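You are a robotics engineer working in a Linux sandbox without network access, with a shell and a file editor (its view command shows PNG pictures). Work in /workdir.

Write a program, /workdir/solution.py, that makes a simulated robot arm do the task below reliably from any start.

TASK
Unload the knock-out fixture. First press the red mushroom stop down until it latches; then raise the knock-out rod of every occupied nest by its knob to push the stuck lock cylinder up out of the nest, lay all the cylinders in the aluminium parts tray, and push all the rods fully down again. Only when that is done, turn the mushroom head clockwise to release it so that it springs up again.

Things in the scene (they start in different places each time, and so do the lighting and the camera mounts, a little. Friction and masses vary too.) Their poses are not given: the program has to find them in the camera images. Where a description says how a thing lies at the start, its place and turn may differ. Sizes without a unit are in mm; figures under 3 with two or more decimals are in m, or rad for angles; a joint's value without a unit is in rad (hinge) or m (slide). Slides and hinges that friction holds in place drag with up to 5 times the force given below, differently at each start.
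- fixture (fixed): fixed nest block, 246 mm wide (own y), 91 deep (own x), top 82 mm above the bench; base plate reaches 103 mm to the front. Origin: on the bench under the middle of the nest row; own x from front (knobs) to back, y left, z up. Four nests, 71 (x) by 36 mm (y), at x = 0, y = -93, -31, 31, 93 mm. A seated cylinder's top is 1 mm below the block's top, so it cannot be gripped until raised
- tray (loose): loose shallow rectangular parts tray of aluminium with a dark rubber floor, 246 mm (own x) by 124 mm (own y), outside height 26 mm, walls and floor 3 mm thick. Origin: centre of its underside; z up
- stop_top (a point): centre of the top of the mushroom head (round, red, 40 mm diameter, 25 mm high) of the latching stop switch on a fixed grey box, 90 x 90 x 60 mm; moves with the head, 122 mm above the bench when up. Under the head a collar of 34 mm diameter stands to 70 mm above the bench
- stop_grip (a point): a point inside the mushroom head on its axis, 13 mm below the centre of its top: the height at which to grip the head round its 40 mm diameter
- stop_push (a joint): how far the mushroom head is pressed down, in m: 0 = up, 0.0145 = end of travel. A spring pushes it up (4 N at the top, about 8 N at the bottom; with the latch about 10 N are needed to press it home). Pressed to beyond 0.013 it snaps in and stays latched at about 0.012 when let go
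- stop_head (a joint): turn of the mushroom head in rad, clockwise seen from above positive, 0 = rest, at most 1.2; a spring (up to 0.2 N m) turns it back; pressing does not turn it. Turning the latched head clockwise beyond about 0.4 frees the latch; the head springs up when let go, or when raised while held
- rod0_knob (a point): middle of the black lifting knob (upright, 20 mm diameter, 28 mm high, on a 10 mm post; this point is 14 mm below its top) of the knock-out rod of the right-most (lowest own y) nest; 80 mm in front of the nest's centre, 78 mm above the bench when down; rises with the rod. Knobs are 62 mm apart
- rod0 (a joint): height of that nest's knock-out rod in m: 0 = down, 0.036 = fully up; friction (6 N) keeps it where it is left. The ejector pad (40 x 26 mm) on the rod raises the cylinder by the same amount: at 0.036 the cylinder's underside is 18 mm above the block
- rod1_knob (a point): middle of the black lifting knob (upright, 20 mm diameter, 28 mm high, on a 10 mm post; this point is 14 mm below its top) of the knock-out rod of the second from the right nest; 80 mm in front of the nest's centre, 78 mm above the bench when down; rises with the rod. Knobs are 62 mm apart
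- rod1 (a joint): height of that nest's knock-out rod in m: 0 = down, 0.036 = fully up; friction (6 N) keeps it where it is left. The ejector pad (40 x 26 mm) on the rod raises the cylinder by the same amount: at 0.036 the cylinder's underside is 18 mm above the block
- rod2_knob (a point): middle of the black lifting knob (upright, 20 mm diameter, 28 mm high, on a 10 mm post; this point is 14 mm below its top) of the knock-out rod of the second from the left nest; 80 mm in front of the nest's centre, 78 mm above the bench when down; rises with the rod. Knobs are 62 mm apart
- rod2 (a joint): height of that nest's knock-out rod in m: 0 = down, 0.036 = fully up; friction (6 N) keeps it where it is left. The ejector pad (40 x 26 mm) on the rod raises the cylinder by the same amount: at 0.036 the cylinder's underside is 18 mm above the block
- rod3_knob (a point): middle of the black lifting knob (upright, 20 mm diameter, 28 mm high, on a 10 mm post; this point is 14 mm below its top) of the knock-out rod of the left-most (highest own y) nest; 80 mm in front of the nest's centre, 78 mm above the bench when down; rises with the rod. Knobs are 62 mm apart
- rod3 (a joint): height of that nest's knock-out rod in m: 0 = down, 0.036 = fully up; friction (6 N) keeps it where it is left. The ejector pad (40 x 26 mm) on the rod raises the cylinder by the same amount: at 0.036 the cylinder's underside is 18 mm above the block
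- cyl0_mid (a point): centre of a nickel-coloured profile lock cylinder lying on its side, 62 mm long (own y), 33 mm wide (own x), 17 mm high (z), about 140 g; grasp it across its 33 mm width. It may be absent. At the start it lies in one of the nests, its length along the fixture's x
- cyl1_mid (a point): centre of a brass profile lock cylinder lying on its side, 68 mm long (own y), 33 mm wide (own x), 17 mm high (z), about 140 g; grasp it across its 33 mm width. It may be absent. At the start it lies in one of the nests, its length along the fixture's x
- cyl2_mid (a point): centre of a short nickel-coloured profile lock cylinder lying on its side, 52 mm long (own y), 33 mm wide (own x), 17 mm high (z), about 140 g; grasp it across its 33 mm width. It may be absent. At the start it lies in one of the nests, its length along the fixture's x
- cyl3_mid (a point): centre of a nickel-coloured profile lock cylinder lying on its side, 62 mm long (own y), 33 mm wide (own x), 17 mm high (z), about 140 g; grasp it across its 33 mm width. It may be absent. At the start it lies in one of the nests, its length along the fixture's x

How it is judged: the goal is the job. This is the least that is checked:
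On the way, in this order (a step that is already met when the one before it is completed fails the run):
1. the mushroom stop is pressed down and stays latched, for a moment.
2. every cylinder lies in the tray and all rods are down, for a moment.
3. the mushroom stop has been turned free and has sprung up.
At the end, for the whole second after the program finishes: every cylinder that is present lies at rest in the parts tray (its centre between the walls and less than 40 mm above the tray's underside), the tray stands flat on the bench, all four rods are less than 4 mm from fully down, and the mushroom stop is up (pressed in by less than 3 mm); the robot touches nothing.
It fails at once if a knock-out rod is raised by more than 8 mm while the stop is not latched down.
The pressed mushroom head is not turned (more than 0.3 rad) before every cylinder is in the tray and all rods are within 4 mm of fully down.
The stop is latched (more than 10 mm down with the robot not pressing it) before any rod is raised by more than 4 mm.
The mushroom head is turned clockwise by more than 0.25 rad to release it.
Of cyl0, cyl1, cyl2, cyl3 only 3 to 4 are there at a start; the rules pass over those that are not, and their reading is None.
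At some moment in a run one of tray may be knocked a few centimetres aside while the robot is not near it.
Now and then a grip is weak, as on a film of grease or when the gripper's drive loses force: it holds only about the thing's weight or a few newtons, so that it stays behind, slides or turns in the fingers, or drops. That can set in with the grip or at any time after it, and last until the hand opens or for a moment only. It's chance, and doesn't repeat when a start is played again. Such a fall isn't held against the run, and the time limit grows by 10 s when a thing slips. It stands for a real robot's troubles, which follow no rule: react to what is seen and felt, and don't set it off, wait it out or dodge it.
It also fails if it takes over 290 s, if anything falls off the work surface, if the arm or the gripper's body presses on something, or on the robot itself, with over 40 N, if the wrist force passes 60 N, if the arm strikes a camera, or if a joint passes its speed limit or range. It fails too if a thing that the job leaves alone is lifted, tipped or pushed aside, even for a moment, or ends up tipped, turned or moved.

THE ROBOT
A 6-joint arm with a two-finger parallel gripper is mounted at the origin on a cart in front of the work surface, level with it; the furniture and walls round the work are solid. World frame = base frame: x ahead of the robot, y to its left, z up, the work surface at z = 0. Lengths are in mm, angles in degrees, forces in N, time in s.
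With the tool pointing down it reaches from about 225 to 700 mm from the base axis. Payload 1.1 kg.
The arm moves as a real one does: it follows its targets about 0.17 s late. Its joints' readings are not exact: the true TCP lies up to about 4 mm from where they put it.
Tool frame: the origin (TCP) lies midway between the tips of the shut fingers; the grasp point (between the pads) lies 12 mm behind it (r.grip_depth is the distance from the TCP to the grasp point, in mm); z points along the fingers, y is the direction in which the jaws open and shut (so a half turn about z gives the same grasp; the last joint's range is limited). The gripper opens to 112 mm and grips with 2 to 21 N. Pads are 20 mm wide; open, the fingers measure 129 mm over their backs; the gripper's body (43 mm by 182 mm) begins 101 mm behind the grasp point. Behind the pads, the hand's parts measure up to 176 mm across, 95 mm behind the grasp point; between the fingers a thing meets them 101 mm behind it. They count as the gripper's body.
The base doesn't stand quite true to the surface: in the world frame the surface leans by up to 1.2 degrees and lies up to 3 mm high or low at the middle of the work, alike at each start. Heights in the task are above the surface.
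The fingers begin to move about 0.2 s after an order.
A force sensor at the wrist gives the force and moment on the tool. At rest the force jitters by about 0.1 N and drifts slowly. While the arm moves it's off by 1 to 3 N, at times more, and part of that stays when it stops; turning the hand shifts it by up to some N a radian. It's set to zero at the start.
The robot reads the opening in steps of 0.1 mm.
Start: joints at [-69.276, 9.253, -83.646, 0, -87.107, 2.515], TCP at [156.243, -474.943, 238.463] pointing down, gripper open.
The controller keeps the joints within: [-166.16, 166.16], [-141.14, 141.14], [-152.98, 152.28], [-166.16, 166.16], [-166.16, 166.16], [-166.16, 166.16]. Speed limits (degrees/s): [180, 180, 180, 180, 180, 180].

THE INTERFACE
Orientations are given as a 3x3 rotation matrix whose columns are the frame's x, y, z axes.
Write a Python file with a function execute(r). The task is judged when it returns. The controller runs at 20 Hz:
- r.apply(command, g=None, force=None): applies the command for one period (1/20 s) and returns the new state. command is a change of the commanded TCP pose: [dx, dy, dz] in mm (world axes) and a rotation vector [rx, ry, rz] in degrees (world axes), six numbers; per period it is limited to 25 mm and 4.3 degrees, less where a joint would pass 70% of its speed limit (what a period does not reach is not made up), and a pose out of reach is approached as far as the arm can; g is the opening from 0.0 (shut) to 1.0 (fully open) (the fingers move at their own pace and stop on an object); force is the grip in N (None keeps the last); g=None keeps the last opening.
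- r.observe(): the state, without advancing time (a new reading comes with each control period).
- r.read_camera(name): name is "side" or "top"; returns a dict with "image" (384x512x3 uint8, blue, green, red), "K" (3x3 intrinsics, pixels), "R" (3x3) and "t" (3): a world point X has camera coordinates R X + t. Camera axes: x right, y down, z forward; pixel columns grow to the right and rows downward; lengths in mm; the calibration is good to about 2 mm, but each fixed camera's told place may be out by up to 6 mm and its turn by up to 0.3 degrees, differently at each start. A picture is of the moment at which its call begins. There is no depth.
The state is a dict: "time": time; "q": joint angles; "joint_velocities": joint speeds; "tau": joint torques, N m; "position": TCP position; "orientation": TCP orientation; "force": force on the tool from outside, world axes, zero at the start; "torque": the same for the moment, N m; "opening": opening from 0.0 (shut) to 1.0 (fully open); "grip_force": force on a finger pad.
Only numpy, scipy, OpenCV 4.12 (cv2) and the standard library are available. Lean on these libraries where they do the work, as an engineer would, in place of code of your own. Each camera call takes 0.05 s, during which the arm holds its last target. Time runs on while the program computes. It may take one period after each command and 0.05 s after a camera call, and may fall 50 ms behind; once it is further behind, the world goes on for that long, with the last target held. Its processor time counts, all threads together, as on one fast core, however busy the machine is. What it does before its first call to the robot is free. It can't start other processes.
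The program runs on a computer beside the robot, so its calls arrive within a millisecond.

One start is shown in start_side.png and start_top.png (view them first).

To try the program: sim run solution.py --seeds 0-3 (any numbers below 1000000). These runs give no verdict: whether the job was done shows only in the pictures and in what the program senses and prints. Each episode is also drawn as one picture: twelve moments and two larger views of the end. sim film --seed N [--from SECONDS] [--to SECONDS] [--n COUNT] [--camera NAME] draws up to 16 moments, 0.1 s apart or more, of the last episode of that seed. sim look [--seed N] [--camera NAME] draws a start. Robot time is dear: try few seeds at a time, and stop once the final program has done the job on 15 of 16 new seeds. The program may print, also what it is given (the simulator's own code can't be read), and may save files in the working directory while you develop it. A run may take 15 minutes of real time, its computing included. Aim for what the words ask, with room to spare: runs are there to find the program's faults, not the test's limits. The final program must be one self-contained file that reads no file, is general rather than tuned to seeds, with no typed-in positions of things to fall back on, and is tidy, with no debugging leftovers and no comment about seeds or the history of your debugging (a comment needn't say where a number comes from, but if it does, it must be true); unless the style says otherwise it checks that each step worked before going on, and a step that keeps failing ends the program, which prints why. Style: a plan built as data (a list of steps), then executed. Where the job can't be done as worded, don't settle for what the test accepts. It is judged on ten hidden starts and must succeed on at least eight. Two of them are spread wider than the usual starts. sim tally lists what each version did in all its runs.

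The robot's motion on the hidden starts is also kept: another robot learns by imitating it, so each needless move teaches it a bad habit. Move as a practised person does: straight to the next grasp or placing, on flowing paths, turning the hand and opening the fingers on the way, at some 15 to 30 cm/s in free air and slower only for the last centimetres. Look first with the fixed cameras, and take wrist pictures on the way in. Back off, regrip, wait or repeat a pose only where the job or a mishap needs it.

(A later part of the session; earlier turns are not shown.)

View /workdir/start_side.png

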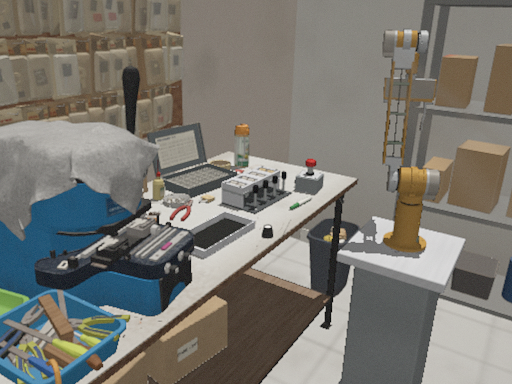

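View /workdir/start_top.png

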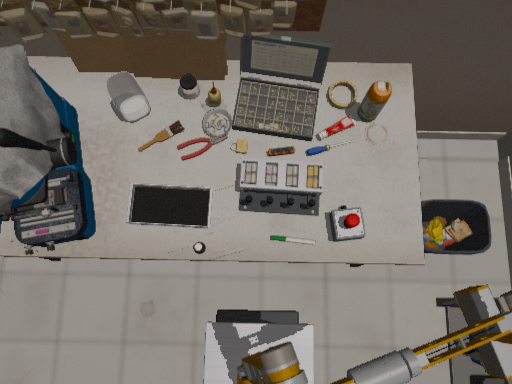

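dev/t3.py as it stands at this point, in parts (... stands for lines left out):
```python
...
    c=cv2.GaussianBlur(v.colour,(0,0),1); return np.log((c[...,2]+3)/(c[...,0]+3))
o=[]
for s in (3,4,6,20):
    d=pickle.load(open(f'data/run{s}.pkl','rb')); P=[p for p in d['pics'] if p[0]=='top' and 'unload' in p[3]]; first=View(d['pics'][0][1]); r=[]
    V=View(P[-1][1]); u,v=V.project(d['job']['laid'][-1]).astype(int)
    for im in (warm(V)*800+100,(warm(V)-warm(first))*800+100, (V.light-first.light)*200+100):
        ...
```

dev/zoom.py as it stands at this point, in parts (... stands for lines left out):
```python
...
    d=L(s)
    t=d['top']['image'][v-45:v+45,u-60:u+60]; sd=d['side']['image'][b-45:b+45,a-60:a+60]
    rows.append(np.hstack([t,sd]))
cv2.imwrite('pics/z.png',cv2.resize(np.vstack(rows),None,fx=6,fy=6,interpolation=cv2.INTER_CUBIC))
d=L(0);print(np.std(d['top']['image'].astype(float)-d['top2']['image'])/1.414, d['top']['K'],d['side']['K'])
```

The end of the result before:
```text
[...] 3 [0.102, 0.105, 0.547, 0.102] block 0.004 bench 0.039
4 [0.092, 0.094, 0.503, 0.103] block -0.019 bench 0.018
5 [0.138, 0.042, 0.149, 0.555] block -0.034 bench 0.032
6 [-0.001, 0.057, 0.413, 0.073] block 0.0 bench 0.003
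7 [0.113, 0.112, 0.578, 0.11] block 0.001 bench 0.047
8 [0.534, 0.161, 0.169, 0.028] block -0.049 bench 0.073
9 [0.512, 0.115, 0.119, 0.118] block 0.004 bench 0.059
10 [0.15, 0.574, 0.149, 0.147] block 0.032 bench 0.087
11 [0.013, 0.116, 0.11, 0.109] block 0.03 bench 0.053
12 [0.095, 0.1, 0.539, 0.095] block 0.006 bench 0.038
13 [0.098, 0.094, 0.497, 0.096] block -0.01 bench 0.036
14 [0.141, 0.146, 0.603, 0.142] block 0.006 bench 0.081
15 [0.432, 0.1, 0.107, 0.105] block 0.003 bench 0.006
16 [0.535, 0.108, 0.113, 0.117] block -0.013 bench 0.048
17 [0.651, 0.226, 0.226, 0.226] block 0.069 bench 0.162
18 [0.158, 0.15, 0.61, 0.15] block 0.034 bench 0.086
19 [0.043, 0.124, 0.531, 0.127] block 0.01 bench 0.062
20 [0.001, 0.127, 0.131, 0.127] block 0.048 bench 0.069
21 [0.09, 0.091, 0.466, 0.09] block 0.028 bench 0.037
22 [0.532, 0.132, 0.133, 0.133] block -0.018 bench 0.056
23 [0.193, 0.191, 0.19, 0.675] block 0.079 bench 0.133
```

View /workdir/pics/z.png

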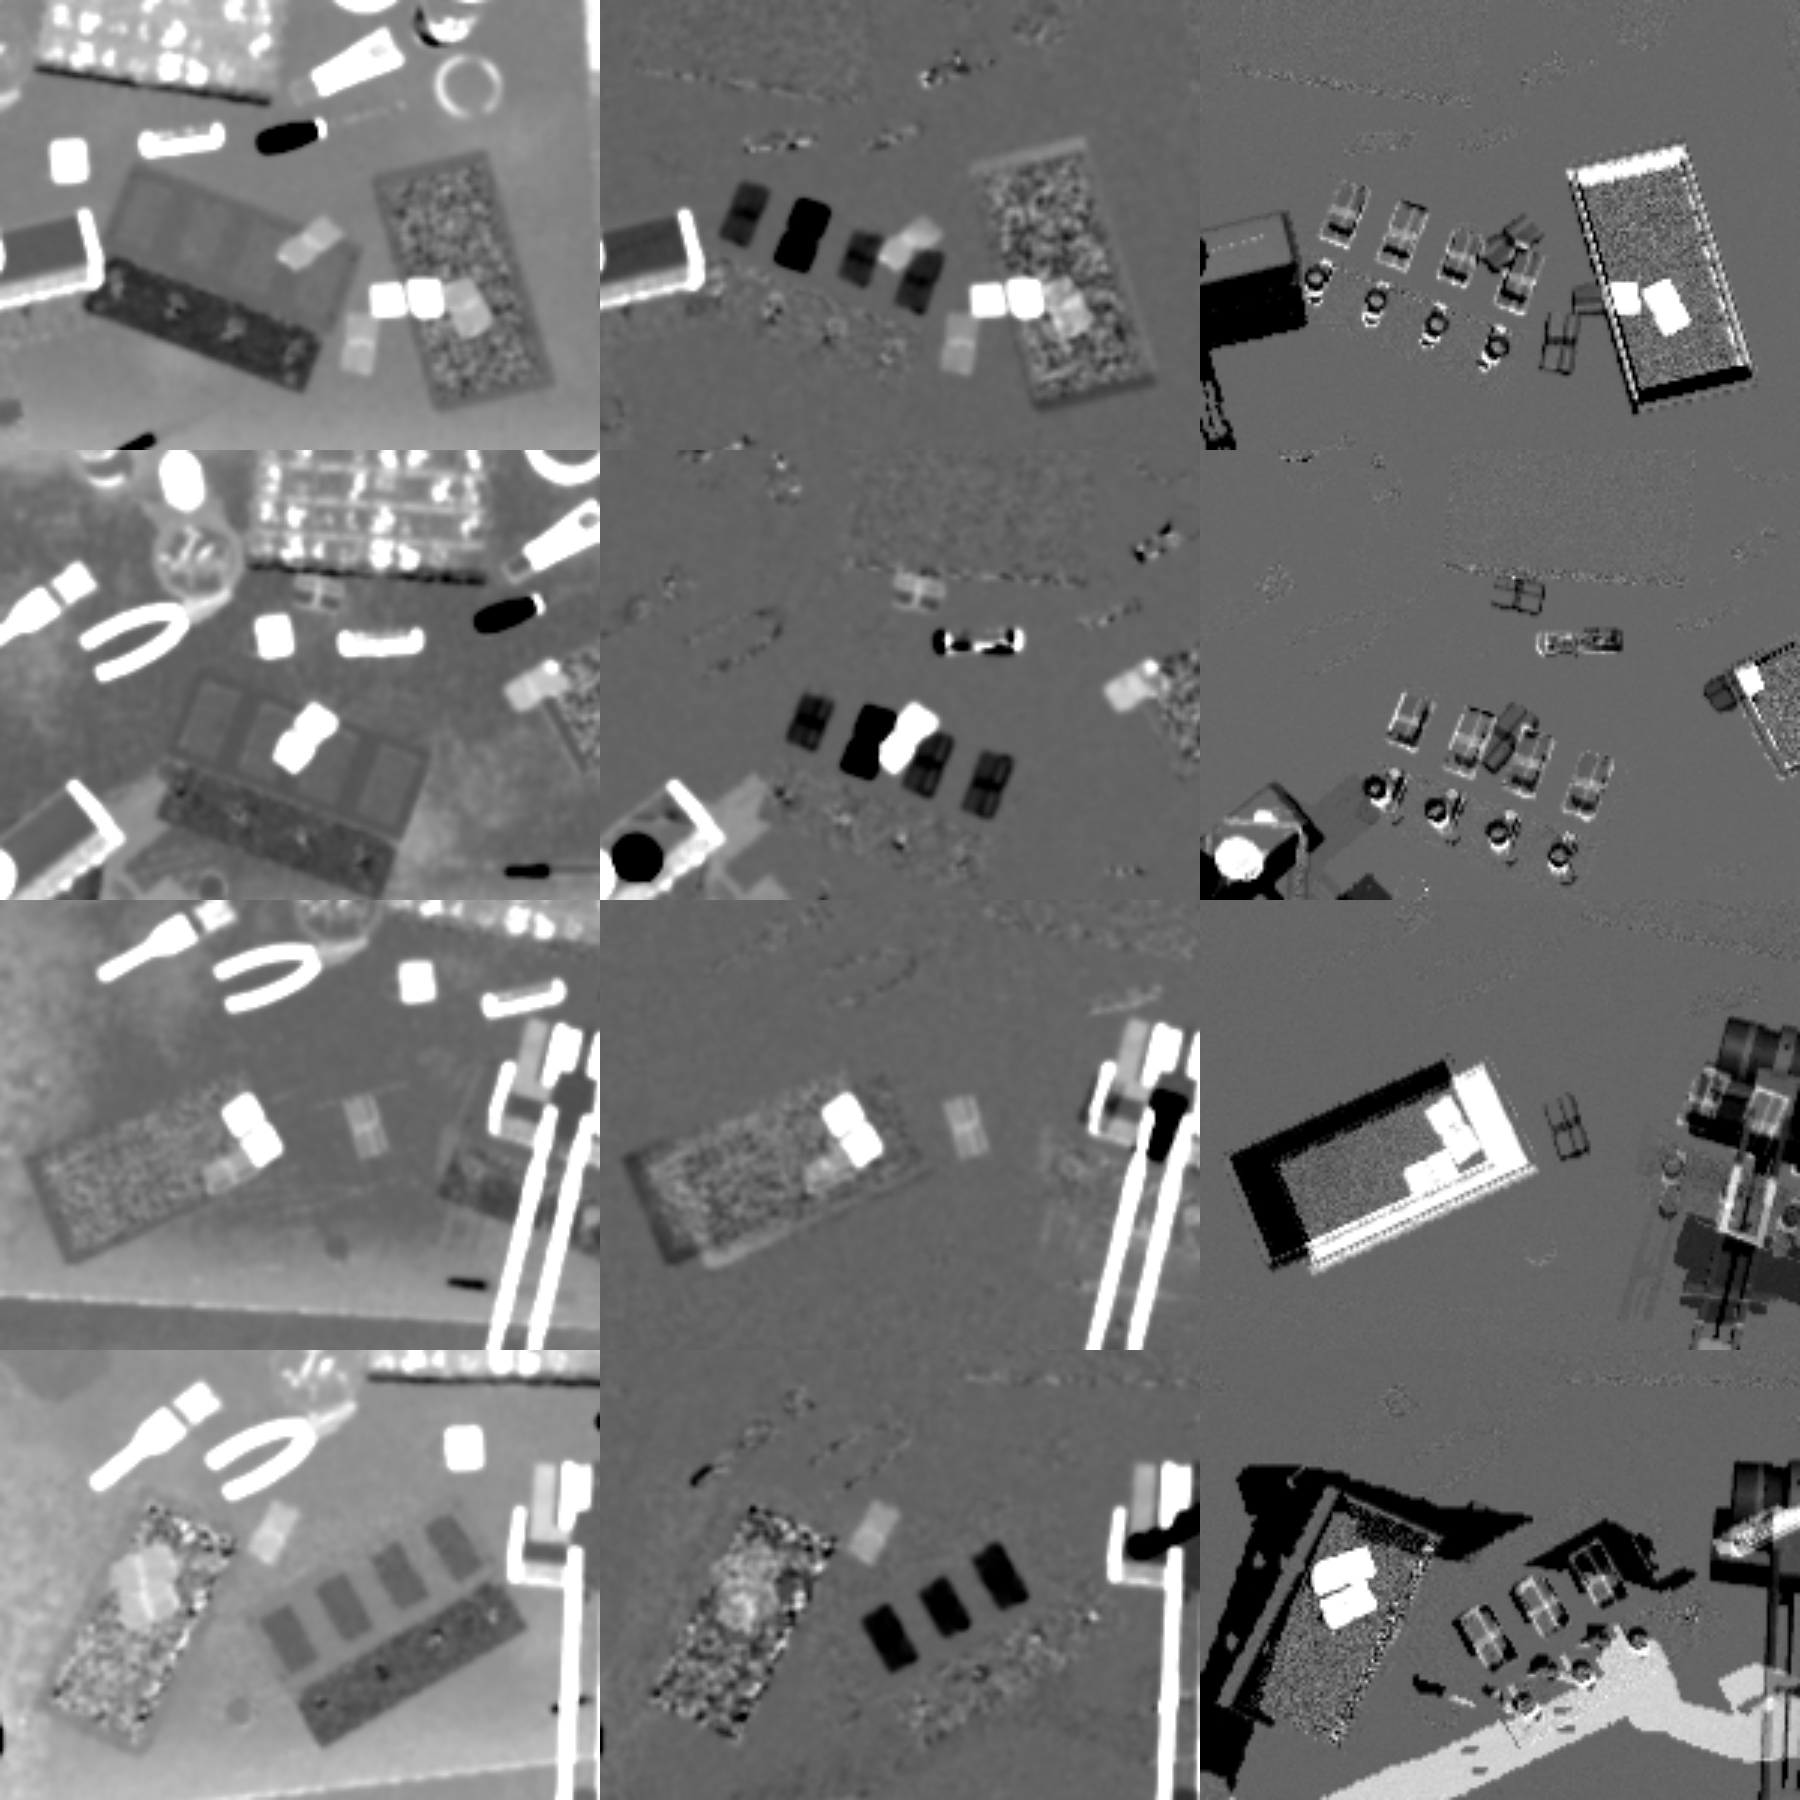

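```bash
cd /workdir; python3 - <<'E'
import sys; sys.path.insert(0,'dev')
from ed import Ed
e=Ed()
e.between('# Robot','class StepFailed','''# Robot
DT = 0.05
START_TCP, START_YAW = (156.243, -474.943, 238.463), np.radians(-69.276 - 2.515)
FULL_OPENING, GRIP_FORCE = 112.0, 21.0
PAD_WIDTH, FINGER_THICKNESS = 20.0, 8.5
BODY_HALF = (21.5, 91.0)                    # gripper body along tool x and y
BODY_BOTTOM, BODY_TOP = 113.0, 185.0        # its distance behind the TCP
BENCH_LEAN = np.array([0.016, -0.003])      # rise of the bench per mm of the base's x and y
SPEED, ACCEL, TURN_RATE = 280.0, 700.0, 1.25
UP = np.array([0.0, 0.0, 1.0])

# Things
NEST_Y = np.array([-93.0, -31.0, 31.0, 93.0])
BLOCK_HALF, BLOCK_TOP, PLATE_TOP = (45.5, 123.0), 82.0, 6.0
EJECTOR_HALF, EJECTOR_TOP = (20.0, 13.0), 64.0
KNOB_X, KNOB_TOP, KNOB_WIDTH, ROD_STROKE = -80.0, 92.0, 20.0, 36.0
CYLINDER_LENGTH, CYLINDER_WIDTH, CYLINDER_HEIGHT = 68.0, 33.0, 17.0     # of the longest
CYLINDER_HALF = (CYLINDER_LENGTH / 2, CYLINDER_WIDTH / 2)
TRAY_INSIDE, TRAY_FLOOR, TRAY_RIM = (120.0, 59.0), 3.0, 26.0
STOP_TOP, STOP_WIDTH, STOP_STROKE, STOP_LATCHED = 122.0, 40.0, 14.5, 12.0
STOP_BOX_RADIUS, STOP_BOX_TOP = 60.0, 60.0

# Choices
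CLEAR = 148.0                               # TCP height that clears raised knobs and the stop
KNOB_JAWS, CYLINDER_JAWS, LENGTHWISE_JAWS, STOP_JAWS = 46.0, 52.0, 84.0, 68.0
SLOT_PITCH = 49.0
RELEASE_TURN = 0.7
ATTEMPTS = 5


''')
e.rep('''def outline(''','''def area(half_x, half_y, step=3.0):
    """Points that fill a rectangle."""
    xs, ys = (np.linspace(-half, half, int(2 * half / step) + 2) for half in (half_x, half_y))
    return grid(xs, ys, 0).reshape(-1, 3)


def beyond(points, half):
    """How far points lie outside a centred rectangle; negative inside it."""
    return (abs(points[..., :2]) - half).max(axis=-1)


def outline(''')
e.rep('''        return (r - np.maximum(g, b)) / (r + 20)
''','''        return (r - np.maximum(g, b)) / (r + 20)

    def warmth(self):
        """Log of red over blue, which shadows hardly change."""
        b, _, r = cv2.split(cv2.GaussianBlur(self.colour, (0, 0), 1))
        return np.log((r + 3) / (b + 3))
''')
e.rep('''    return [pose for _, pose in sorted(found, reverse=True)]''','''    return sorted(found, reverse=True)''')
e.rep('''"""The best pose for each yaw, best first;''','''"""The best (score, pose) for each yaw, best first;''')
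e.rep('for pose in rough for dy','for _, pose in rough for dy')
e.rep('''    rough = search(xs, ys, np.radians(np.arange(-90, 90, 4)), 37,
                   lambda x, y: correlate(flat, tray_template(x, y)))[0]''','''    _, rough = search(xs, ys, np.radians(np.arange(-90, 90, 4)), 37,
                      lambda x, y: correlate(flat, tray_template(x, y)))[0]''')
e.between('def track_tray','def hand_offset','''def track_tray(view, pose, level):
    """The tray's pose now, though partly hidden; unchanged unless another fits clearly better."""
    darkness = floor_darkness(view, level)
    offsets = np.arange(-240.0, 241, 6)
    xs, ys = pose[0] + offsets, pose[1] + offsets
    flat = view.sample(darkness, grid(xs, ys, TRAY_RIM / 2))
    _, rough = search(xs, ys, pose[2] + np.radians(np.arange(-32, 33, 4)), 25,
                      lambda x, y: correlate(flat, tray_template(x, y)))[0]
    moved, quality = fit_tray(view, darkness, rough)
    return moved if quality > max(0.25, 1.2 * tray_score(view, darkness, pose)) else pose


def find_cylinder(view, likeness, near):
    """(Score, pose at bench level) of the best cylinder shape in a map of cylinder-like pixels."""
    offsets = np.arange(-330.0, 331, 2)
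    xs, ys = near[0] + offsets, near[1] + offsets
    flat = view.sample(likeness, grid(xs, ys, CYLINDER_HEIGHT))

    def score_map(x, y):
        inside = (abs(x) < 27) & (abs(y) < 14)
        around = (abs(x) < 42) & (abs(y) < 25) & ((abs(x) > 34) | (abs(y) > 18))
        return correlate(flat, inside / inside.sum() - 0.5 * around / around.sum())

    return search(xs, ys, np.radians(np.arange(0, 180, 5)), 25, score_map)[0]


''')
e.rep('''    beyond = np.maximum(abs(x) - TRAY_INSIDE[0], abs(y) - TRAY_INSIDE[1])
    return contrast(beyond < -4, (beyond > 0) & (beyond < 10))''','''    outside = beyond(np.dstack([x, y]), TRAY_INSIDE)
    return contrast(outside < -4, (outside > 0) & (outside < 10))''')
e.rep("best, best_fit = None, 0.55","best, best_fit = None, 0.52")
e.between('def rounded_path','    path = np.vstack(pieces','''def rounded_path(points, radii):
    """Points about 1 mm apart along a polyline whose corners are rounded."""
    def towards(start, end, distance):
        return start + (end - start) * min(1.0, distance / max(np.linalg.norm(end - start), 1e-6))

    pieces = [points[:1]]
    u = np.linspace(0, 1, 40)[:, None]
    for i, radius in enumerate(radii, 1):
        corner, after = points[i], points[i + 1]
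        room = np.linalg.norm(after - corner) * (1.0 if i == len(radii) else 0.6)
        entry, leave = towards(corner, pieces[-1][-1], radius), towards(corner, after, min(radius, room))
        pieces.append((1 - u) ** 2 * entry + 2 * u * (1 - u) * corner + u ** 2 * leave)
''')
e.rep('''            if i > 6 and self.change("force", 4)[2] > 7:
                return False''','''            jolt = self.change("force", 4)
            if i > 6 and (jolt[2] > 7 or np.linalg.norm(jolt) > 12):
                return False''')
e.between('    def slide_rod','    def relax','''    def touch_down(self, lowest, watch=lambda: None):
        """Go on down slowly until something is touched or the given height is reached."""
        zero = self.mean("force", 4)
        while self.target[2] > lowest and self.push(-35, zero) < 2.5:
            watch()

    def slide_rod(self, distance, zero, holding=lambda: True):
        """Move a rod up (or down, if negative) by about this distance, until its end stop is felt.

        Returns whether the stop was reached, and how far the rod was felt to go.
        """
        sign, start, loads, moved = np.sign(distance), self.position[2], [], 0.0
        left, speed, load, drag = abs(distance), 0.0, 0.0, self.rod_drag
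        while holding() and left > -12 and load < 44:
            load = -sign * self.push(sign * np.clip(6 * (left - 0.25 * speed), 24, 80), zero)
            left = abs(distance) - sign * (self.position[2] - start)
            speed = sign * self.change("position", 1)[2] / DT
            if left < 6 and load > drag + 5 and speed < 20:
                self.rod_drag = drag
                return True, moved
            if load > 5 and speed > 12:
                loads.append(load)
                drag, moved = np.median(loads), moved + speed * DT
        # A rod that drags with nearly all the grip can give shows its stop only by overrun.
        return sign > 0 and drag > 25 and moved > abs(distance) + 6, moved

''')
e.between('    def open(self','# ---------------------------------------------------------------- the job','''    def open(self, width, fully=False):
        """Open the jaws; unless told otherwise, return as soon as they are free."""
        enough = width - 2 if fully else min(self.opening + 5, width - 1)
        self.jaws = width
        for _ in range(30):
            self.tick()
            if self.opening >= enough:
                break


''')
i=e.s.index('class Job:')
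e.s=e.s[:i]+'''class Job:
    """What is known of the scene, and the steps that act on it.

    A step raises StepFailed to be tried again, and may return further steps to be done first.
    """

    def __init__(self, robot):
        self.robot = robot
        self.arm = Arm(robot)
        self.first_top, self.first_side = self.picture("top"), self.picture("side")
        self.fixture = find_fixture(self.first_top)
        self.occupied = find_occupied(self.first_top, self.fixture)
        self.stop = find_stop(self.first_top)
        self.tray, self.floor_level = find_tray(self.first_top)
        if unplace(self.tray, at_height(self.fixture, 0) / 2)[0] > 0:
            self.tray[2] += np.pi       # so that its x points away from the robot and the fixture
        warmth = self.first_top.warmth()
        # Cylinders still on the fixture, by nest, each known by its colour
        self.waiting = {nest: np.median(self.first_top.sample(warmth, place(
            self.fixture, area(20, 10) + [0, NEST_Y[nest], BLOCK_TOP]))) for nest in self.occupied}
        self.strays = []                # (colour, last known place) of cylinders that got away
        self.laid = []                  # poses of cylinders in the tray's frame
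        self.sightings = []             # (place, offset) of the hand in the top camera
        self.bench = 0.0                # height of the bench under the fixture, as felt
        self.latched = False
        self.rod_height = np.zeros(len(NEST_Y))
        self.felt_y = NEST_Y.copy()     # where the knobs were felt along the row

    # -- looking and aiming

    def picture(self, camera):
        return View(self.robot.read_camera(camera))

    def sight_hand(self):
        """Take a top picture and note where it shows the hand."""
        state = self.robot.observe()
        view = self.picture("top")
        offset = hand_offset(view, state)
        if offset is not None:
            self.sightings.append((np.array(state["position"]), offset))
        return view

    def aim(self, point):
        """The arm's coordinates for a point given as seen from above and in height over the bench."""
        point = np.array(point, float)
        point[2] += self.bench + BENCH_LEAN @ (point[:2] - self.fixture[:2])
        if not self.sightings:
            return point
        places, offsets = np.array(self.sightings).transpose(1, 0, 2)
        weights = (np.linalg.norm((places - point)[:, :2], axis=1) + 40) ** -3.0
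        return point - np.average(offsets, axis=0, weights=weights)

    def on_rod(self, nest, x, z):
        return place(self.fixture, [x, self.felt_y[nest], z])

    def stop_drop(self):
        """How far the mushroom head is seen to be down; None if the side camera cannot tell."""
        up, now = (head_height(view, self.stop) for view in (self.first_side, self.picture("side")))
        return None if up is None or now is None else up - now

    def heights(self, points):
        """Height of the fixture, the tray or the stop at each of these places."""
        own = unplace(self.fixture, points)
        wall = beyond(unplace(self.tray, points), TRAY_INSIDE)
        from_stop = np.linalg.norm((points - self.stop)[:, :2], axis=1)
        solids = [(beyond(own - [KNOB_X + 6, 0, 0], (29, BLOCK_HALF[1])) < 0, PLATE_TOP),
                  (beyond(own, BLOCK_HALF) < 0, BLOCK_TOP),
                  (wall < 0, TRAY_FLOOR), (abs(wall - 1.5) < 3, TRAY_RIM),
                  (from_stop < STOP_BOX_RADIUS, STOP_BOX_TOP),
                  (from_stop < STOP_WIDTH / 2, STOP_TOP - STOP_LATCHED)]
        for nest, rise in enumerate(self.rod_height):
            near = own - [0, NEST_Y[nest], 0]
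            solids += [(beyond(near, EJECTOR_HALF) < 0, EJECTOR_TOP + rise),
                       (np.hypot(near[:, 0] - KNOB_X, near[:, 1]) < KNOB_WIDTH / 2, KNOB_TOP + rise)]
            if nest in self.waiting:
                solids.append((beyond(near, CYLINDER_HALF) < 0, EJECTOR_TOP + CYLINDER_HEIGHT + rise))
        return np.max([inside * top for inside, top in solids], axis=0)

    def body_limit(self, pose):
        """Lowest height of the TCP at which the gripper's body clears everything."""
        body = area(BODY_HALF[0] + 6, BODY_HALF[1] + 6, 8)
        return self.heights(place(pose, body)).max() - (BODY_BOTTOM - 12)

    def free_slot(self):
        """Where along the tray the next cylinder goes: a row packed towards the near end."""
        first = -SLOT_PITCH * (len(self.occupied) - 1) / 2 - 12
        room = area(SLOT_PITCH - CYLINDER_WIDTH / 2 - 0.5, CYLINDER_LENGTH / 2, 6)

        def crowding(x):
            return sum((beyond(unplace(pose, room + [x, 0, 0]), CYLINDER_HALF) < 0).sum()
                       for pose in self.laid)

        slots = [x for x in first + 7 * np.arange(-4, 25) if abs(x) < TRAY_INSIDE[0] - 34]
        slots.sort(key=lambda x: (crowding(x), abs(x - first)))
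        return next((x for x in slots if self.body_limit(
            (*place(self.tray, [x, 0, 0])[:2], self.tray[2] + np.pi / 2)) < TRAY_FLOOR), slots[0])

    # -- moves shared by the steps

    def reach(self, point, yaw, jaws, clear=CLEAR, end_speed=0.0, sight=False):
        """Go up, over and straight down to a point, setting the jaws once they are free."""
        arm, goal, start = self.arm, self.aim(point), self.arm.target
        cruise = goal[2] + clear - point[2]

        def correction():
            self.sight_hand()
            return np.r_[self.aim(point) - goal, 0]

        def set_jaws():
            if np.linalg.norm(arm.target - start) > 24 or start[2] > cruise - 10:
                arm.jaws = jaws

        points, radii = [at_height(goal, cruise), goal], [clear - CLEAR + 22]
        if np.linalg.norm((goal - start)[:2]) < 7 and abs(arm.opening - jaws) < 4:
            points, radii = [goal], []
        elif start[2] < cruise - 5:
            points.insert(0, at_height(start, cruise))
            radii.insert(0, max(22, 0.5 * (cruise - start[2])))
        look = (cruise - goal[2] - 5, correction) if sight else None
        if not arm.travel(points, radii, yaw, end_speed, look, set_jaws):
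            arm.relax()
            arm.travel([arm.target + 25 * UP])
            self.sight_hand()
            raise StepFailed("the hand met something on its way")

    def carry(self, colour, lengthwise=False):
        """Lay the cylinder that is in the hand in the tray. Returns False if it stayed behind."""
        arm, width, picked_at = self.arm, self.arm.opening, self.arm.position
        last_held = picked_at
        self.tray = track_tray(self.picture("top"), self.tray, self.floor_level)
        slot = self.free_slot()

        def pose():
            yaw = self.tray[2] + (0 if lengthwise else np.pi / 2)
            point = self.aim(place(self.tray, [slot, 0, TRAY_FLOOR + 7]))
            return np.r_[point, nearest_half_turn(yaw, arm.yaw)]

        def correction():
            view = self.picture("top") if self.laid else self.sight_hand()
            self.tray = track_tray(view, self.tray, self.floor_level)
            return pose() - goal

        def watch():
            nonlocal last_held
            if arm.opening > width - 3:
                last_held = arm.position
            elif arm.opening < CYLINDER_HEIGHT / 2:
                raise Dropped

        try:
            for _ in range(2):
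                goal, cruise = pose(), self.aim(at_height(arm.target, CLEAR))[2]
                points = [at_height(arm.target, cruise), at_height(goal, cruise - 8), goal[:3]]
                if arm.travel(points, [30, 75], goal[3], 35, (110, correction), watch):
                    arm.touch_down(goal[2] - 25, watch)
                on_floor = abs(arm.position[2] - (goal[2] - 7)) < 7
                arm.relax()
                if on_floor:
                    break
                before = self.tray
                self.tray = track_tray(self.picture("top"), self.tray, self.floor_level)
                if self.tray is before:
                    break
        except Dropped:
            arm.brake()
            print(f"a cylinder slipped out of the fingers at {last_held.round()}")
            if np.linalg.norm(last_held - picked_at) < 16:
                return False
            self.strays.append((colour, last_held))
            return True
        arm.open(arm.opening + 8)
        if on_floor:
            self.laid.append((slot, 0.0, np.pi / 2))
        else:
            print("a cylinder came to rest above the tray's floor")
            self.strays.append((colour, arm.position))
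        return True

    def look_for(self, colour, near):
        """Move the arm out of the way and find a stray cylinder: its pose and the height it lies at."""
        arm, bearing = self.arm, np.arctan2(near[1], near[0])
        away = -np.sign(np.arctan2(self.tray[1], self.tray[0]) - np.arctan2(*self.fixture[1::-1]))
        for side in (away, -away):
            angle = np.clip(bearing + 0.65 * side, -1.0, 1.0)
            aside = 420 * turn(angle)[:, 0] + (CLEAR + 40) * UP
            arm.travel([at_height(arm.target, aside[2]), aside], [40],
                       nearest_half_turn(self.fixture[2], arm.yaw))
            arm.tick()
            view = self.picture("top")
            self.tray = track_tray(view, self.tray, self.floor_level)
            likeness, in_tray = self.stray_pixels(view, colour)
            # One outside the tray comes first: those inside may have slid and look new.
            for mask in (~in_tray, True):
                score, pose = find_cylinder(view, likeness * mask, near)
                if score > 0.4:
                    return self.resting_pose(view, find_cylinder(view, likeness, pose, 16)[1])
        raise StepFailed("the cylinder that got away is not to be seen")

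    def stray_pixels(self, view, colour):
        """How much each pixel looks like an unknown cylinder of this colour; and the tray's pixels."""
        def like(picture):
            spread = 0.02 + 0.16 * abs(colour)
            bright = picture.light > self.floor_level + 0.35
            return np.exp(-((picture.warmth() - colour) / spread) ** 2) * bright

        def cover(pose, half, z):
            return view.mask(place(pose, outline(*half, z, 10)[0]))

        likeness = like(view) - like(self.first_top) * ~cover(self.fixture, BLOCK_HALF, BLOCK_TOP)
        orange = (view.warmth() > 1.1) & (self.first_top.warmth() < 0.8)
        known = ndimage.distance_transform_edt(~ndimage.binary_opening(orange)) < 16      # the arm
        for nest in self.waiting:
            z = EJECTOR_TOP + CYLINDER_HEIGHT + self.rod_height[nest]
            known |= cover((*self.on_rod(nest, 0, 0)[:2], self.fixture[2]), (36, 19), z)
        for x, y, yaw in self.laid:
            known |= cover((*place(self.tray, [x, y, 0])[:2], self.tray[2] + yaw), (35, 18), CYLINDER_HEIGHT)
        return np.maximum(likeness, 0) * ~known, cover(self.tray, TRAY_INSIDE, TRAY_RIM)

    def resting_pose(self, view, flat_pose):
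        """Pose and height of a cylinder that would be at flat_pose if it lay on the bench."""
        pixel = view.project(at_height(flat_pose, CYLINDER_HEIGHT))
        for level in (EJECTOR_TOP + ROD_STROKE, BLOCK_TOP, 0.0):
            pose = (*view.locate(pixel, level + CYLINDER_HEIGHT - 3)[:2], flat_pose[2])
            support = np.percentile(self.heights(place(pose, area(26, 10))), 60)
            if support >= level:
                return pose, support if level or support < TRAY_RIM else 0.0

    def best_grasp(self, pose, support):
        """(Lowest height of the TCP, hand pose, jaws) of the grasp with most room round a stray."""
        options = []
        grasps = [(shift, 0.0, CYLINDER_WIDTH, CYLINDER_JAWS) for shift in (0, -8, 8, -15, 15)]
        for shift, twist, width, jaws in grasps + [(0, np.pi / 2, 60.0, LENGTHWISE_JAWS)]:
            hand = (*place(pose, [shift, 0, 0])[:2], nearest_half_turn(pose[2] + twist, self.fixture[2]))
            sweep = (jaws - width) / 4 + FINGER_THICKNESS / 2
            fingers = np.vstack([area(PAD_WIDTH / 2 + 1, sweep) + [0, side * (width / 2 + sweep + 1), 0]
                                 for side in (-1, 1)])
            lowest = max(support, self.heights(place(hand, fingers)).max(), self.body_limit(hand))
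            options.append((lowest, hand, jaws))
        return min(options, key=lambda option: option[0])

    # -- steps

    def latch_stop(self):
        arm = self.arm
        self.reach(at_height(self.stop, STOP_TOP + 6), self.fixture[2], 0, CLEAR + 50, 40, sight=True)
        zero, touched = arm.mean("force", 3), None
        expected = self.aim(at_height(self.stop, STOP_TOP - STOP_STROKE))[2]
        while True:
            force, z = arm.push(-35, zero), arm.position[2]
            if touched is None and force > 2:
                touched = z
            # The latch resists on the way down, so force alone does not mark the end of travel.
            deep = touched is not None and touched - z > STOP_LATCHED
            home = deep and force > 15 and arm.change("position", 1)[2] > -0.4
            if home or force > 36 or z < expected - 12:
                break
        arm.relax()
        if abs(z - expected) > (12 if deep else 5):
            raise StepFailed("the mushroom head was not pressed home")
        self.bench += z - expected
        self.latched = not deep         # a head that was met at the bottom has stayed there

    def raise_rod(self, nest):
        arm = self.arm
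        point = self.on_rod(nest, KNOB_X, KNOB_TOP - 26 + self.rod_height[nest])
        far = np.linalg.norm((arm.target - point)[:2]) > 140
        self.reach(point, self.fixture[2], KNOB_JAWS, CLEAR + 20 * far, sight=far)
        if not self.latched:
            drop = self.stop_drop()
            if drop is not None and drop < STOP_LATCHED / 2:
                print("the stop has not stayed down")
                return [("latch_stop",), ("raise_rod", nest)]
            self.latched = True
        zero = arm.mean("force", 3)
        width = arm.close()
        self.sight_hand()
        if abs(width - KNOB_WIDTH) > 3:
            # The post is under the knob; above the knob there is nothing.
            self.rod_height[nest] = np.clip(self.rod_height[nest] + (18 if 5 < width < 13 else -18),
                                            0, ROD_STROKE - 2)
            arm.open(KNOB_JAWS, fully=True)
            raise StepFailed(f"the jaws closed to {width:.0f} mm, not on the knob")
        self.felt_y[nest] += ((arm.position - self.aim(point)) @ turn(self.fixture[2]))[1]
        topped, moved = arm.slide_rod(max(ROD_STROKE - self.rod_height[nest], 2), zero,
                                      lambda: arm.opening > KNOB_WIDTH - 4)
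        arm.relax()
        arm.open(KNOB_JAWS, fully=not topped)
        if not topped:
            self.rod_height[nest] = min(self.rod_height[nest] + moved, ROD_STROKE - 4)
            raise StepFailed("the knob slipped before the rod was fully up")
        self.rod_height[nest] = ROD_STROKE

    def unload(self, nest):
        arm = self.arm
        point = self.on_rod(nest, 0, EJECTOR_TOP + ROD_STROKE - 1)
        try:
            self.reach(point, self.fixture[2], CYLINDER_JAWS)
            gripped = abs(arm.close() - (CYLINDER_WIDTH - 1)) < 3.5
        except StepFailed:
            gripped = False
        colour = self.waiting.pop(nest)
        if not gripped:
            print(f"no cylinder lies square on ejector {nest}")
            arm.open(CYLINDER_JAWS)
            self.strays.append((colour, point))
        elif not self.carry(colour):
            self.waiting[nest] = colour
            arm.open(CYLINDER_JAWS, fully=True)
            raise StepFailed("the cylinder stayed behind")
        return [("fetch_stray", False)]

    def fetch_stray(self, last_chance):
        """Bring the latest cylinder that got away to the tray; one hemmed in waits till the end."""
        if not self.strays:
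            return None
        arm, (colour, near) = self.arm, self.strays[-1]
        again = [("fetch_stray", last_chance)]
        pose, support = self.look_for(colour, near)
        self.strays[-1] = (colour, at_height(pose, support))
        in_tray = unplace(self.tray, at_height(pose, 0))
        if beyond(in_tray, TRAY_INSIDE) < -8:
            self.strays.pop()
            self.laid.append((*in_tray[:2], pose[2] - self.tray[2]))
            return again
        own = unplace(self.fixture, at_height(pose, 0))
        nest = int(np.argmin(abs(NEST_Y - own[1])))
        square = abs(nearest_half_turn(pose[2] - self.fixture[2], 0)) < 0.15
        if support and square and abs(own[0]) < 12 and abs(own[1] - NEST_Y[nest]) < 4:
            self.waiting[nest] = self.strays.pop()[0]
            put_back = [] if self.rod_height[nest] else [("lower_rod", nest)]
            return [("raise_rod", nest), ("unload", nest)] + put_back + again
        lowest, hand, jaws = self.best_grasp(pose, support)
        if lowest > support + 4 and not last_chance:
            return None
        self.reach(at_height(hand, lowest + 8), hand[2], jaws, end_speed=35)
        arm.touch_down(self.aim(at_height(hand, lowest))[2])
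        arm.relax()
        if arm.close() < CYLINDER_HEIGHT - 3:
            arm.open(jaws)
            raise StepFailed("the jaws closed on nothing")
        stray = self.strays.pop()
        if not self.carry(colour, lengthwise=arm.opening > CYLINDER_WIDTH + 10):
            self.strays.append(stray)
            raise StepFailed("the cylinder stayed behind")
        return again

    def lower_rod(self, nest):
        arm = self.arm
        self.reach(self.on_rod(nest, KNOB_X, KNOB_TOP + ROD_STROKE + 2), self.fixture[2], 0, end_speed=60)
        bottom = self.aim(self.on_rod(nest, KNOB_X, KNOB_TOP))[2]
        home, _ = arm.slide_rod(bottom - arm.position[2], arm.mean("force", 3))
        above = arm.position[2] - bottom
        arm.relax()
        if not home or above > 3.5:
            arm.travel([at_height(arm.target, CLEAR)])
            self.sight_hand()
            raise StepFailed(f"the push ended {above:.0f} mm above the rod's lowest place")
        self.rod_height[nest] = 0.0

    def release_stop(self):
        arm = self.arm
        grip_height = STOP_TOP - STOP_LATCHED - 13 - self.robot.grip_depth
        self.reach(at_height(self.stop, grip_height), self.fixture[2], STOP_JAWS)
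        zero = arm.mean("force", 3)
        sprang = False
        if abs(arm.close() - STOP_WIDTH) < 4:
            for yaw in arm.yaw - RELEASE_TURN * smoothstep(np.linspace(0, 1, 17)[1:]):
                arm.push(0, zero, yaw)
            sprang = (arm.mean("force", 3) - zero)[2] > 2.5
        if sprang:
            arm.travel([arm.target + STOP_LATCHED * UP])
        arm.open(STOP_JAWS)
        arm.travel([at_height(arm.target, CLEAR + 15)])
        arm.tick()
        drop = self.stop_drop()
        if not (sprang if drop is None else drop < STOP_LATCHED / 2):
            self.sight_hand()
            raise StepFailed("the mushroom head has not sprung up")


def make_plan(job):
    """Raise the rods along the row towards the tray, unload from there, and come back along it."""
    from_tray = sorted(job.occupied,
                       key=lambda nest: np.linalg.norm(job.on_rod(nest, 0, 0)[:2] - job.tray[:2]))
    return ([("latch_stop",)]
            + [("raise_rod", nest) for nest in reversed(from_tray)]
            + [("unload", nest) for nest in from_tray]
            + [("lower_rod", nest) for nest in from_tray]
            + [("fetch_stray", True), ("release_stop",)])


def run_step(job, name, *arguments):
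    """Do a step, trying again if it fails. Returns the steps it asks for."""
    label = " ".join([name, *map(str, arguments)])
    for attempt in range(1, ATTEMPTS + 1):
        try:
            return getattr(job, name)(*arguments) or []
        except StepFailed as reason:
            print(f"{label}, attempt {attempt}: {reason}")
    raise StepFailed(f"{label} failed {ATTEMPTS} times")


def execute(r):
    try:
        job = Job(r)
        plan = make_plan(job)
        while plan:
            if r.observe()["time"] > TIME_BUDGET:
                raise StepFailed(f"out of time before {plan[0][0]}")
            plan = run_step(job, *plan[0]) + plan[1:]
        print(f"done: {len(job.laid)} cylinders in the tray, rods down, stop released")
    except StepFailed as reason:
        print(f"stopped: {reason}")
'''
e.rep('ATTEMPTS = 5\n','ATTEMPTS, TIME_BUDGET = 5, 275.0\n')
e.rep('''    """A step did not have the effect that it should have."""
''','''    """A step did not have the effect that it should have."""


class Dropped(Exception):
    """The jaws have lost what they carried."""
''')
e.rep('''    def push(self, speed, zero):''','''    def brake(self):
        """Come to rest smoothly from a move that was broken off."""
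        for share in (0.75, 0.5, 0.25):
            self.tick(self.target + share * self.change("position", 1) * [1, 1, 0])

    def push(self, speed, zero, yaw=None):''')
e.rep('speed * DT))\n        return (self','speed * DT), yaw)\n        return (self')
e.rep('''    def lines(self):''','''    def mask(self, points):
        """The pixels covered by a convex thing with these points."""
        hull = cv2.convexHull(self.project(points).astype(np.float32))
        return cv2.fillConvexPoly(np.zeros(self.light.shape, np.uint8),
                                  np.round(hull * 16).astype(np.int32), 1, shift=4) > 0

    def lines(self):''')
e.between('        hull = cv2.convexHull(view.project(rims)','        fit = (patch','''        shape, patch = view.mask(rims), labels == label
''')
e.rep('''def find_cylinder(view, likeness, near):''','''def find_cylinder(view, likeness, near, radius=280):''')
e.rep("offsets = np.arange(-330.0, 331, 2)","offsets = np.arange(-radius - 50.0, radius + 51, 2)")
e.save()
E
cat > dev/t4.py <<'E'
import sys,time,pickle; sys.path.insert(0,'/workdir')
from solution import *
np.set_printoptions(precision=2,suppress=True,linewidth=200)
o=[]
for s in (3,4,6,20):
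    d=pickle.load(open(f'data/run{s}.pkl','rb')); P=[p for p in d['pics'] if p[0]=='top' and 'unload' in p[3]]
    class R:
        def read_camera(s,n): return d['pics'][n=='side'][1]
        def observe(s): return d['pics'][0][2]
    j=Job(R()); j.rod_height[j.occupied]=36; r=[]
    for p,l,n in zip(P,d['job']['laid'],[x[1] for x in make_plan(j) if x[0]=='unload']):
        V=View(p[1]); t=time.time(); col=j.waiting.pop(n); j.tray=track_tray(V,j.tray,j.floor_level); lk,it=j.stray_pixels(V,col)
        u,v=V.project(l).astype(int); im=p[1]['image'].copy(); im[...,1]=np.clip(im[...,1]+lk*90,0,255); im=cv2.resize(im[v-75:v+75,u-80:u+80],None,fx=3,fy=3,interpolation=cv2.INTER_CUBIC)
        for m in (~it,True):
            sc,c=find_cylinder(V,lk*m,l); c=find_cylinder(V,lk,c,16)[1]; pose,sup=j.resting_pose(V,c); g=j.best_grasp(pose,sup)
            print(s,n,round(sc,2),np.array(pose),sup,g[0],g[2],round(time.time()-t,2))
            q=((V.project(place(c,[(31,16,17),(31,-16,17),(-31,-16,17),(-31,16,17)]))-[u-80,v-75]+.5)*3).astype(np.int32)
            cv2.polylines(im,[q],True,(255,0,0),1); cv2.putText(im,'%.2f'%sc,tuple(q[0]),0,.6,(0,0,255),2)
        r.append(im)
    while len(r)<4: r.append(r[0]*0)
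    o.append(np.hstack(r))
cv2.imwrite('pics/z.png',np.vstack(o))
E
python3 dev/t4.py; mkdir -p data/drops; cp data/run{3,4,6,20}.pkl data/drops; sed -i 's#data/run#data/drops/run#' dev/t4.py
```

View /workdir/pics/z.png

```text
3 0 0.84 [ 467.19 -250.1     3.05] 0.0 0.0 84.0 0.17
3 0 0.84 [ 467.19 -250.1     3.05] 0.0 0.0 84.0 0.28
3 1 0.83 [ 467.72 -249.88    2.97] 0.0 0.0 84.0 0.16
3 1 0.92 [ 521.84 -354.11    0.61] 3.0 3.0 52.0 0.27
3 2 0.41 [ 523.71 -295.89    1.75] 3.0 3.0 52.0 0.15
3 2 0.65 [ 523.71 -299.89    1.75] 3.0 3.0 84.0 0.26
3 3 0.87 [ 548.54 -186.83    2.27] 82.0 100.0 52.0 0.17
3 3 0.89 [ 505.3  -361.93    0.44] 3.0 3.0 52.0 0.27
4 0 0.19 [503.45 -18.8    1.66] 82.0 100.0 52.0 0.15
4 0 0.42 [ 636.07 -390.2     0.  ] 3.0 3.0 52.0 0.25
4 1 0.56 [395.02 174.87   0.61] 0.0 0.0 52.0 0.16
4 1 0.56 [395.02 174.87   0.61] 0.0 0.0 52.0 0.26
4 2 0.64 [538.07  46.16   2.53] 82.0 82.0 84.0 0.16
4 2 0.64 [538.07  46.16   2.53] 82.0 82.0 84.0 0.26
4 3 0.55 [380.66 219.84   1.66] 0.0 0.0 52.0 0.16
4 3 0.65 [ 595.14 -191.07    2.09] 3.0 3.0 52.0 0.27
6 3 0.54 [379.42 330.2    2.01] 0.0 3.0 52.0 0.17
6 3 0.69 [471.62 234.     2.09] 3.0 3.0 84.0 0.27
6 2 0.13 [346.81 -51.93   0.  ] 0.0 0.0 52.0 0.16
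6 2 0.61 [515.18 216.65   0.7 ] 3.0 26.0 52.0 0.26
6 1 0.78 [527.    99.78   0.35] 0.0 0.0 52.0 0.16
6 1 0.78 [527.    99.78   0.35] 0.0 0.0 52.0 0.26
20 3 0.14 [611.03 451.96   0.  ] 0.0 0.0 52.0 0.19
20 3 0.89 [566.94 343.72   2.09] 3.0 3.0 52.0 0.32
20 2 0.14 [665.5  469.67   0.  ] 0.0 0.0 52.0 0.19
20 2 0.83 [575.31 343.4    1.75] 3.0 3.0 52.0 0.32
20 1 0.84 [599.01 207.16   2.53] 0.0 0.0 52.0 0.18
20 1 0.84 [574.96 343.46   1.75] 3.0 3.0 52.0 0.31
```

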